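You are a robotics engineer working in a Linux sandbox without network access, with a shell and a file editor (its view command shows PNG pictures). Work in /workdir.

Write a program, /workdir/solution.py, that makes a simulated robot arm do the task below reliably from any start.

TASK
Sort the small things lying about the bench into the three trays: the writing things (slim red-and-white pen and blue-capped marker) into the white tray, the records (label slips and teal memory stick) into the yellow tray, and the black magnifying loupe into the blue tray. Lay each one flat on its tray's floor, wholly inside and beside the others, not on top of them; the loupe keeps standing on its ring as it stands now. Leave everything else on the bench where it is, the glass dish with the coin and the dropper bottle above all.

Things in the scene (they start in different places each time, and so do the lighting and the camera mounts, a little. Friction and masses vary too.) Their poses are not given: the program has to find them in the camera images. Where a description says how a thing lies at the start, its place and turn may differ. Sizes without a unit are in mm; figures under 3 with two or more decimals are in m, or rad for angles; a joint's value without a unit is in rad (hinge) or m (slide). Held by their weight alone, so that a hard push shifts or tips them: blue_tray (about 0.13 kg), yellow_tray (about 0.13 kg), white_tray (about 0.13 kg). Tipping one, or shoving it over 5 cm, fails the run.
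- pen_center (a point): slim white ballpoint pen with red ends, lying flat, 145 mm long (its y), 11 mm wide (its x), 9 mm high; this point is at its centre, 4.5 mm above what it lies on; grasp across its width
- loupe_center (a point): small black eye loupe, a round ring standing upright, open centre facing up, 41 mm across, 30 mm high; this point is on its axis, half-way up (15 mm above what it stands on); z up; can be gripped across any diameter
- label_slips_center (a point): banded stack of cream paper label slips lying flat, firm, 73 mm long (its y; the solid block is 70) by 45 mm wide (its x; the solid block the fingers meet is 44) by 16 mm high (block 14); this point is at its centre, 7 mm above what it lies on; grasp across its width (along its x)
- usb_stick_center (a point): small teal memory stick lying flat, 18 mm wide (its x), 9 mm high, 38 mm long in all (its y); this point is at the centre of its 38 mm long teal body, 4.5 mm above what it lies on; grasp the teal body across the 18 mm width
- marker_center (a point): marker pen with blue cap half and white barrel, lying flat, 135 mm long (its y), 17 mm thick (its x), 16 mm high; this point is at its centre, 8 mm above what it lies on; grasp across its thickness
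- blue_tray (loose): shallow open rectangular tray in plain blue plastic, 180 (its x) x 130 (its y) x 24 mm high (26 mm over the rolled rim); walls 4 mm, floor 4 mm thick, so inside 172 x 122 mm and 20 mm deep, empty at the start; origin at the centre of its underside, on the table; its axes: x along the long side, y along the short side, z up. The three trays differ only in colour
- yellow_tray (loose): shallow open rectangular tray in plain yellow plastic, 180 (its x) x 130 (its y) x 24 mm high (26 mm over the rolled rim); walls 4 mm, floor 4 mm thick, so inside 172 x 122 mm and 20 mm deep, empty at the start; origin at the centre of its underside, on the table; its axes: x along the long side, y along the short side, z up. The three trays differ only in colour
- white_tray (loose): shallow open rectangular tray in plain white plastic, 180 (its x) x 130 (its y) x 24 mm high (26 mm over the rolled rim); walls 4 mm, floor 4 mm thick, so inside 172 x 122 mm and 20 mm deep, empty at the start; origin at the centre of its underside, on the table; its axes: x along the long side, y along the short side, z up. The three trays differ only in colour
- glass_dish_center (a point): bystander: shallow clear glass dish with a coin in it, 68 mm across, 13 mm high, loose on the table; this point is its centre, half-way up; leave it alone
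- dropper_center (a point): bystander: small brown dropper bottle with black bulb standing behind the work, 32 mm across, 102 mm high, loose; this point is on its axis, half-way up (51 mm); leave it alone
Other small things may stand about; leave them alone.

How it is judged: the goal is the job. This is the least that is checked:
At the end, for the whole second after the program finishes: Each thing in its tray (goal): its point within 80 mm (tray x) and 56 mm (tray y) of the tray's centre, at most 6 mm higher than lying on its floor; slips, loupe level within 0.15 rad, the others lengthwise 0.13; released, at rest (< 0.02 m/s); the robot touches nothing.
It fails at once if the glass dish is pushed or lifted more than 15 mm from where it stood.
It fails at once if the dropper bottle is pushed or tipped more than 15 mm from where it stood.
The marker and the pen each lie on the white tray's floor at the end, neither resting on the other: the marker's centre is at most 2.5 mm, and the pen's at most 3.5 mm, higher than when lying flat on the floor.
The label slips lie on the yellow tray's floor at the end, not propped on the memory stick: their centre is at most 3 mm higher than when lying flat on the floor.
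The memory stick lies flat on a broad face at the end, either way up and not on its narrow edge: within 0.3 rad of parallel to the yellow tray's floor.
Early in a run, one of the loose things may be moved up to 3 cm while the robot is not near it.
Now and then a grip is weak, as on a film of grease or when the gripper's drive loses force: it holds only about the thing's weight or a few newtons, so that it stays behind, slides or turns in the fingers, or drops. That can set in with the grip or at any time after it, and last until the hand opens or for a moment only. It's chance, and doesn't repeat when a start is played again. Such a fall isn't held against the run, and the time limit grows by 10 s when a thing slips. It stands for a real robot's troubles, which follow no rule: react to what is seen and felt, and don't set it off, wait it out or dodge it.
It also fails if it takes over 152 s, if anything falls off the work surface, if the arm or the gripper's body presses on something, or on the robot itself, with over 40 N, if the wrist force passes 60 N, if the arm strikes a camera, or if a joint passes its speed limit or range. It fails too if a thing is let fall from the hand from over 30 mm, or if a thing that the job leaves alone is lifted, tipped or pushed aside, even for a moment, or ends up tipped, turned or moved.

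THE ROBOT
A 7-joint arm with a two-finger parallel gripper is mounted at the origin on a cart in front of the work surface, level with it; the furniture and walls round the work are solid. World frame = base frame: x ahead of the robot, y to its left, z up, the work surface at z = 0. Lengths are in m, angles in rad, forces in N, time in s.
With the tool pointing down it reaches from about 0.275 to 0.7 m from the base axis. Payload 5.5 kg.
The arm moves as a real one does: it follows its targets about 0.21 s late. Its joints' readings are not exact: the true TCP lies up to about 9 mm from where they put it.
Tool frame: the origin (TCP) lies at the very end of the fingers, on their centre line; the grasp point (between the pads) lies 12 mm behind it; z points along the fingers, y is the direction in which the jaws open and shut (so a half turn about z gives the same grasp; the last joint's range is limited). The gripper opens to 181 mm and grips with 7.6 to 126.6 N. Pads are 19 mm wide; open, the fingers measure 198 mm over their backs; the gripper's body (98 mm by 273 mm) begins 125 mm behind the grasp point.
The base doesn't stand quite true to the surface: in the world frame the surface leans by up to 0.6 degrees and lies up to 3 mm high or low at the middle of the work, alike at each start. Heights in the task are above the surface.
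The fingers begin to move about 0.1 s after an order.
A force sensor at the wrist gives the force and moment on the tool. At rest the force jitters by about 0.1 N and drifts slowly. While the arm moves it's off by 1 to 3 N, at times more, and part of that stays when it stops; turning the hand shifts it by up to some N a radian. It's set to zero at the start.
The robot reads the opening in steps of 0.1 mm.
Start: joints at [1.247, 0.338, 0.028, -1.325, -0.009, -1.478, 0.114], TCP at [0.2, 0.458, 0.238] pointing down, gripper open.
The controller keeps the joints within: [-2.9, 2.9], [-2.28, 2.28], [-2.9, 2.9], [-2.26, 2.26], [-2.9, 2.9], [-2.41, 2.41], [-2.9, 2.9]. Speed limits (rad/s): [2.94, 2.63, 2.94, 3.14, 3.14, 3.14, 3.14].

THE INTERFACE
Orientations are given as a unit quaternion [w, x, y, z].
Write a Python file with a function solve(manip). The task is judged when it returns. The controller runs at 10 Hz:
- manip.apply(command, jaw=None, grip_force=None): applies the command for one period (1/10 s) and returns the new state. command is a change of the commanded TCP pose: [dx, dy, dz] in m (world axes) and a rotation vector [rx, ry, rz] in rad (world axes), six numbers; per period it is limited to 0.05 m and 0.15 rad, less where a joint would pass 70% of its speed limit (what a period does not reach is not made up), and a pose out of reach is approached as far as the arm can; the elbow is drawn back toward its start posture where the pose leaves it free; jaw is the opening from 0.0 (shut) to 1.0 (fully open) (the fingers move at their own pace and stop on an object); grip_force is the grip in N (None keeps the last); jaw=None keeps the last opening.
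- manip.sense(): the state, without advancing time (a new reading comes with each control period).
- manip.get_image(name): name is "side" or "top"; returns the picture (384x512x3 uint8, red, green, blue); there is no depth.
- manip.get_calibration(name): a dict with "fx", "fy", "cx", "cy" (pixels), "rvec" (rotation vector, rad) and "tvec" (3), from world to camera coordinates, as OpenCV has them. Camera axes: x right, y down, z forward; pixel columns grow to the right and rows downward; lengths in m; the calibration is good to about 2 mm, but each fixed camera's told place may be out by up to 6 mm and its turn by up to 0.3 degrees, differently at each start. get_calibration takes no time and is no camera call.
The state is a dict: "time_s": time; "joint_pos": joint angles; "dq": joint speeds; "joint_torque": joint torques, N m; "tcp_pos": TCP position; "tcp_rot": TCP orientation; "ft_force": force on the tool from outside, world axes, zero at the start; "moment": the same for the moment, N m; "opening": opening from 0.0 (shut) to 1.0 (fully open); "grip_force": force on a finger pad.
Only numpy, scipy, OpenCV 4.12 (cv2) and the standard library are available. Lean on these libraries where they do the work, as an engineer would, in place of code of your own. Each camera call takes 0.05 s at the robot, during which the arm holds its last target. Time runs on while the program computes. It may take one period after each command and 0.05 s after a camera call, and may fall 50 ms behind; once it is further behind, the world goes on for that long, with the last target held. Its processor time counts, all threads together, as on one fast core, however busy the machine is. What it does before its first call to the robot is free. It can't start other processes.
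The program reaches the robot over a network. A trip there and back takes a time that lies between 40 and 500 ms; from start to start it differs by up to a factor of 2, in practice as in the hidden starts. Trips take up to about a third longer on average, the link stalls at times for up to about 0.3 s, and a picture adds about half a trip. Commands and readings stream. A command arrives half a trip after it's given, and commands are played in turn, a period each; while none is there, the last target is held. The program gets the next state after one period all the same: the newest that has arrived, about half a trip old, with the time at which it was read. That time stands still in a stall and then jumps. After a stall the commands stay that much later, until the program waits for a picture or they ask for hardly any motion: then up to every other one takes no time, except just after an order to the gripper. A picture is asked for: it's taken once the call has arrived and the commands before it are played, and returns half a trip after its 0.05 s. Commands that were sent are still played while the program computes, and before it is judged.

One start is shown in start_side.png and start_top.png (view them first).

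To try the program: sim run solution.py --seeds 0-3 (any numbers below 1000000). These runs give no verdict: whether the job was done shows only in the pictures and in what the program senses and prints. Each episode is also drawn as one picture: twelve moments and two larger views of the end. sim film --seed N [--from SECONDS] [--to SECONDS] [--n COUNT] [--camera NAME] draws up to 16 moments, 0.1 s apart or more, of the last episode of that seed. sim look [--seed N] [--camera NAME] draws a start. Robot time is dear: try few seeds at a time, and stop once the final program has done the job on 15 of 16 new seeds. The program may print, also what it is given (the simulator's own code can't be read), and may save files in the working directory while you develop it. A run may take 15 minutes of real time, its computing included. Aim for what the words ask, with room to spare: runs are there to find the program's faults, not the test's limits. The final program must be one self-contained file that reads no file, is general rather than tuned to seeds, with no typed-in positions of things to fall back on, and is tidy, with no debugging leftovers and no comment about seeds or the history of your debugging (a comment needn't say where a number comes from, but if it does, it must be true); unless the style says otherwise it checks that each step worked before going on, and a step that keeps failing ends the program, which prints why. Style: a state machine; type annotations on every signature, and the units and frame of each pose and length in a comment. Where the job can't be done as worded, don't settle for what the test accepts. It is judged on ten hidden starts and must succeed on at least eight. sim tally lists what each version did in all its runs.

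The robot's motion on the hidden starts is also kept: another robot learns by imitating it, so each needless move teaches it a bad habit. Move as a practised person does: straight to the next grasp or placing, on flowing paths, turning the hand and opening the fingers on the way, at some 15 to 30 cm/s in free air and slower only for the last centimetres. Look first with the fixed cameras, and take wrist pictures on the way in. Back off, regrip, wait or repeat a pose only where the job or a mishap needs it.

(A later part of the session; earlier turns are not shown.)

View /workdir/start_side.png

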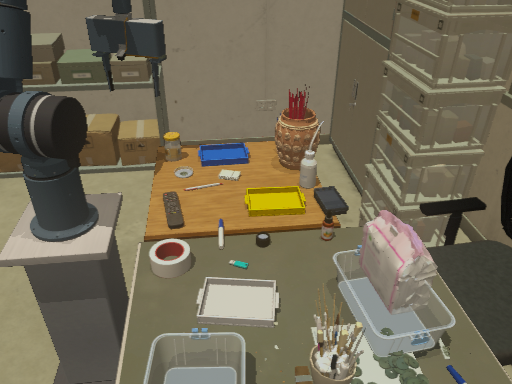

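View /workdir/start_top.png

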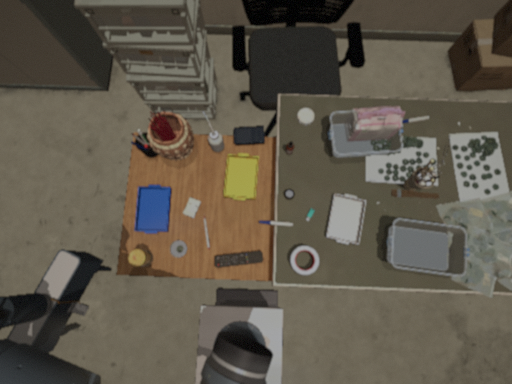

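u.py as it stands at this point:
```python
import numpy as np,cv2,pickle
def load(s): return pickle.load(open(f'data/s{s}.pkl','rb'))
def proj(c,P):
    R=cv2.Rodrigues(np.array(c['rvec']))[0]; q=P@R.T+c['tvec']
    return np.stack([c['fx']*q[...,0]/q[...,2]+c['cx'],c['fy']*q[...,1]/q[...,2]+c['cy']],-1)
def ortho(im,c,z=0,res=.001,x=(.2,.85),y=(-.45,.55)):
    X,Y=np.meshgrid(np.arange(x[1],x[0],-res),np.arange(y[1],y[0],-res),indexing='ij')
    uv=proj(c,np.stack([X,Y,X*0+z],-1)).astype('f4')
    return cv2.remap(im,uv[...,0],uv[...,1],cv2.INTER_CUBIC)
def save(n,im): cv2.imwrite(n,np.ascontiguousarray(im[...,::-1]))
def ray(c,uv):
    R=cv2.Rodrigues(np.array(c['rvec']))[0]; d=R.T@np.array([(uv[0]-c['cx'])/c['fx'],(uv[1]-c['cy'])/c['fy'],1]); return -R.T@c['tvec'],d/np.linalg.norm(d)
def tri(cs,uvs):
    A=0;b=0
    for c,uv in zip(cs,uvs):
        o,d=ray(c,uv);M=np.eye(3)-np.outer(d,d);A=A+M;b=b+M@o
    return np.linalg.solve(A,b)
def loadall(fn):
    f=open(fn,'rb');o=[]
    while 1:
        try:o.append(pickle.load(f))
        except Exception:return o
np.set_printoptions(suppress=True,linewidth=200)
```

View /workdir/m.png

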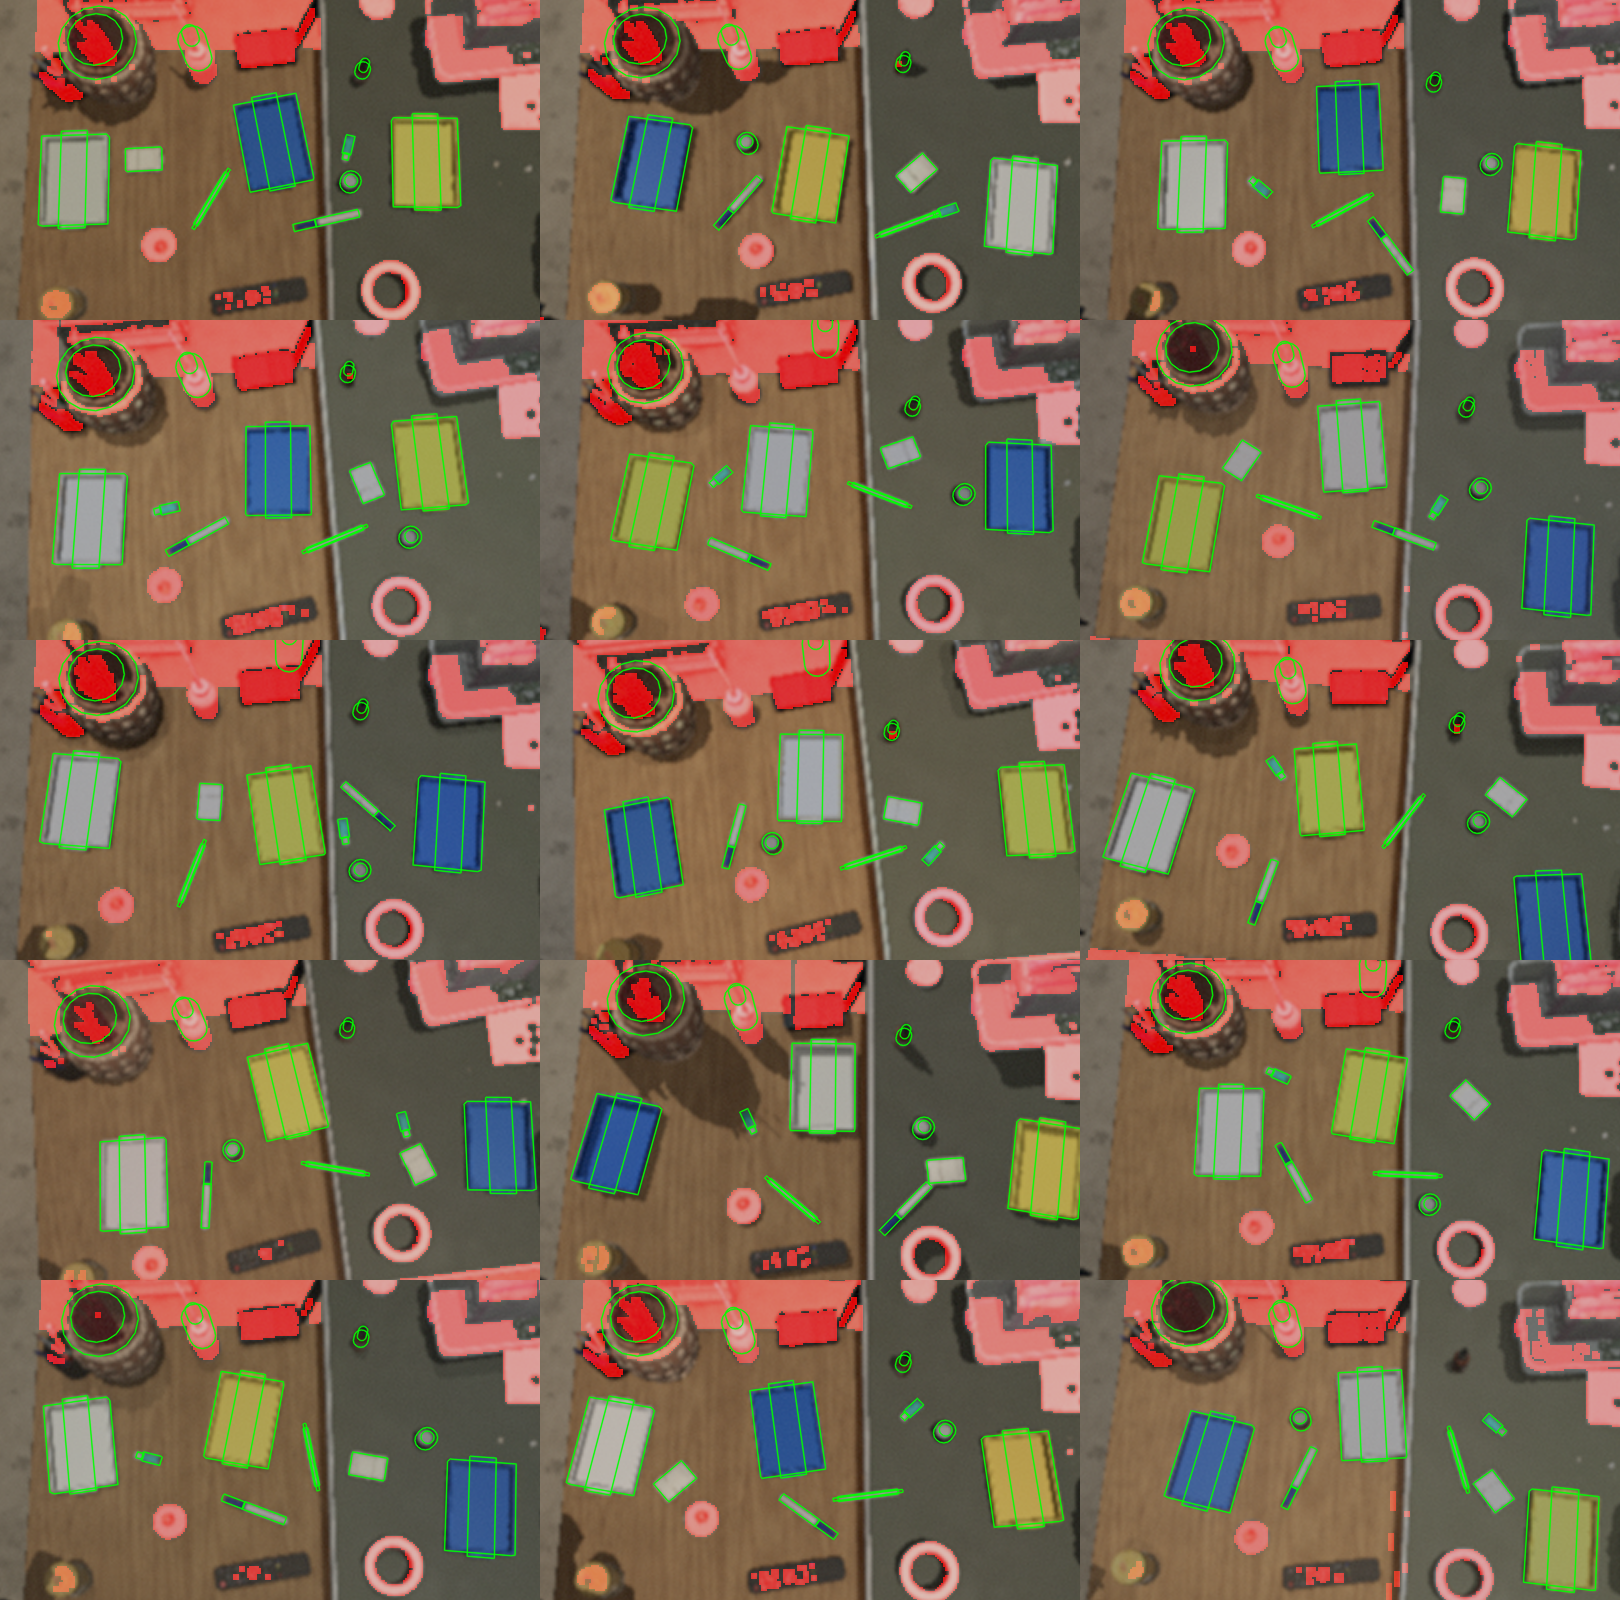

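```bash
cd /workdir; cat > tc.py <<'E'
from u import *
exec(open('src/a.py').read()+open('src/b.py').read())
rows=[]
for s in [0,3,5,10,13,14]:
    d=load(s)
    sc=Scene({n:Camera(n,d[n+'_cal']) for n in('top','side')})
    for n in('top','side'): sc.add(n,d[n][0],d['s'])
    sc.find_all()
    for n in('top','side'):
      row=[]
      for m,L in((STICK,.045),(LOUPE,.05),(MARKER,.08),(PEN,.085)):
        p=sc.survey.place(m);pic=sc.latest[n]
        if m is LOUPE:p[3]=np.pi/2
        X,Y=np.meshgrid(np.arange(-L,L,1/3000),np.arange(-.022,.022,1/3000))
        uv=pic.camera.project(np.dstack([X,Y,X*0+m.size[2]/2])@turn(p[3]).T+p[:3]).astype('f4')
        im=cv2.remap(d[n][0],uv,None,2)
        for c,q in m.at(p):
            e=((pic.camera.lift(pic.camera.project(q),p[2]+m.size[2]/2)-p[:3])@turn(p[3]))[:,:2]
            cv2.polylines(im,[cv2.convexHull(np.int32((e+[L,.022])*3000))],True,(0,255,0))
        row.append(im)
      rows.append(np.hstack(row))
save('m.png',np.vstack(rows))
E
python3 tc.py
```

View /workdir/m.png

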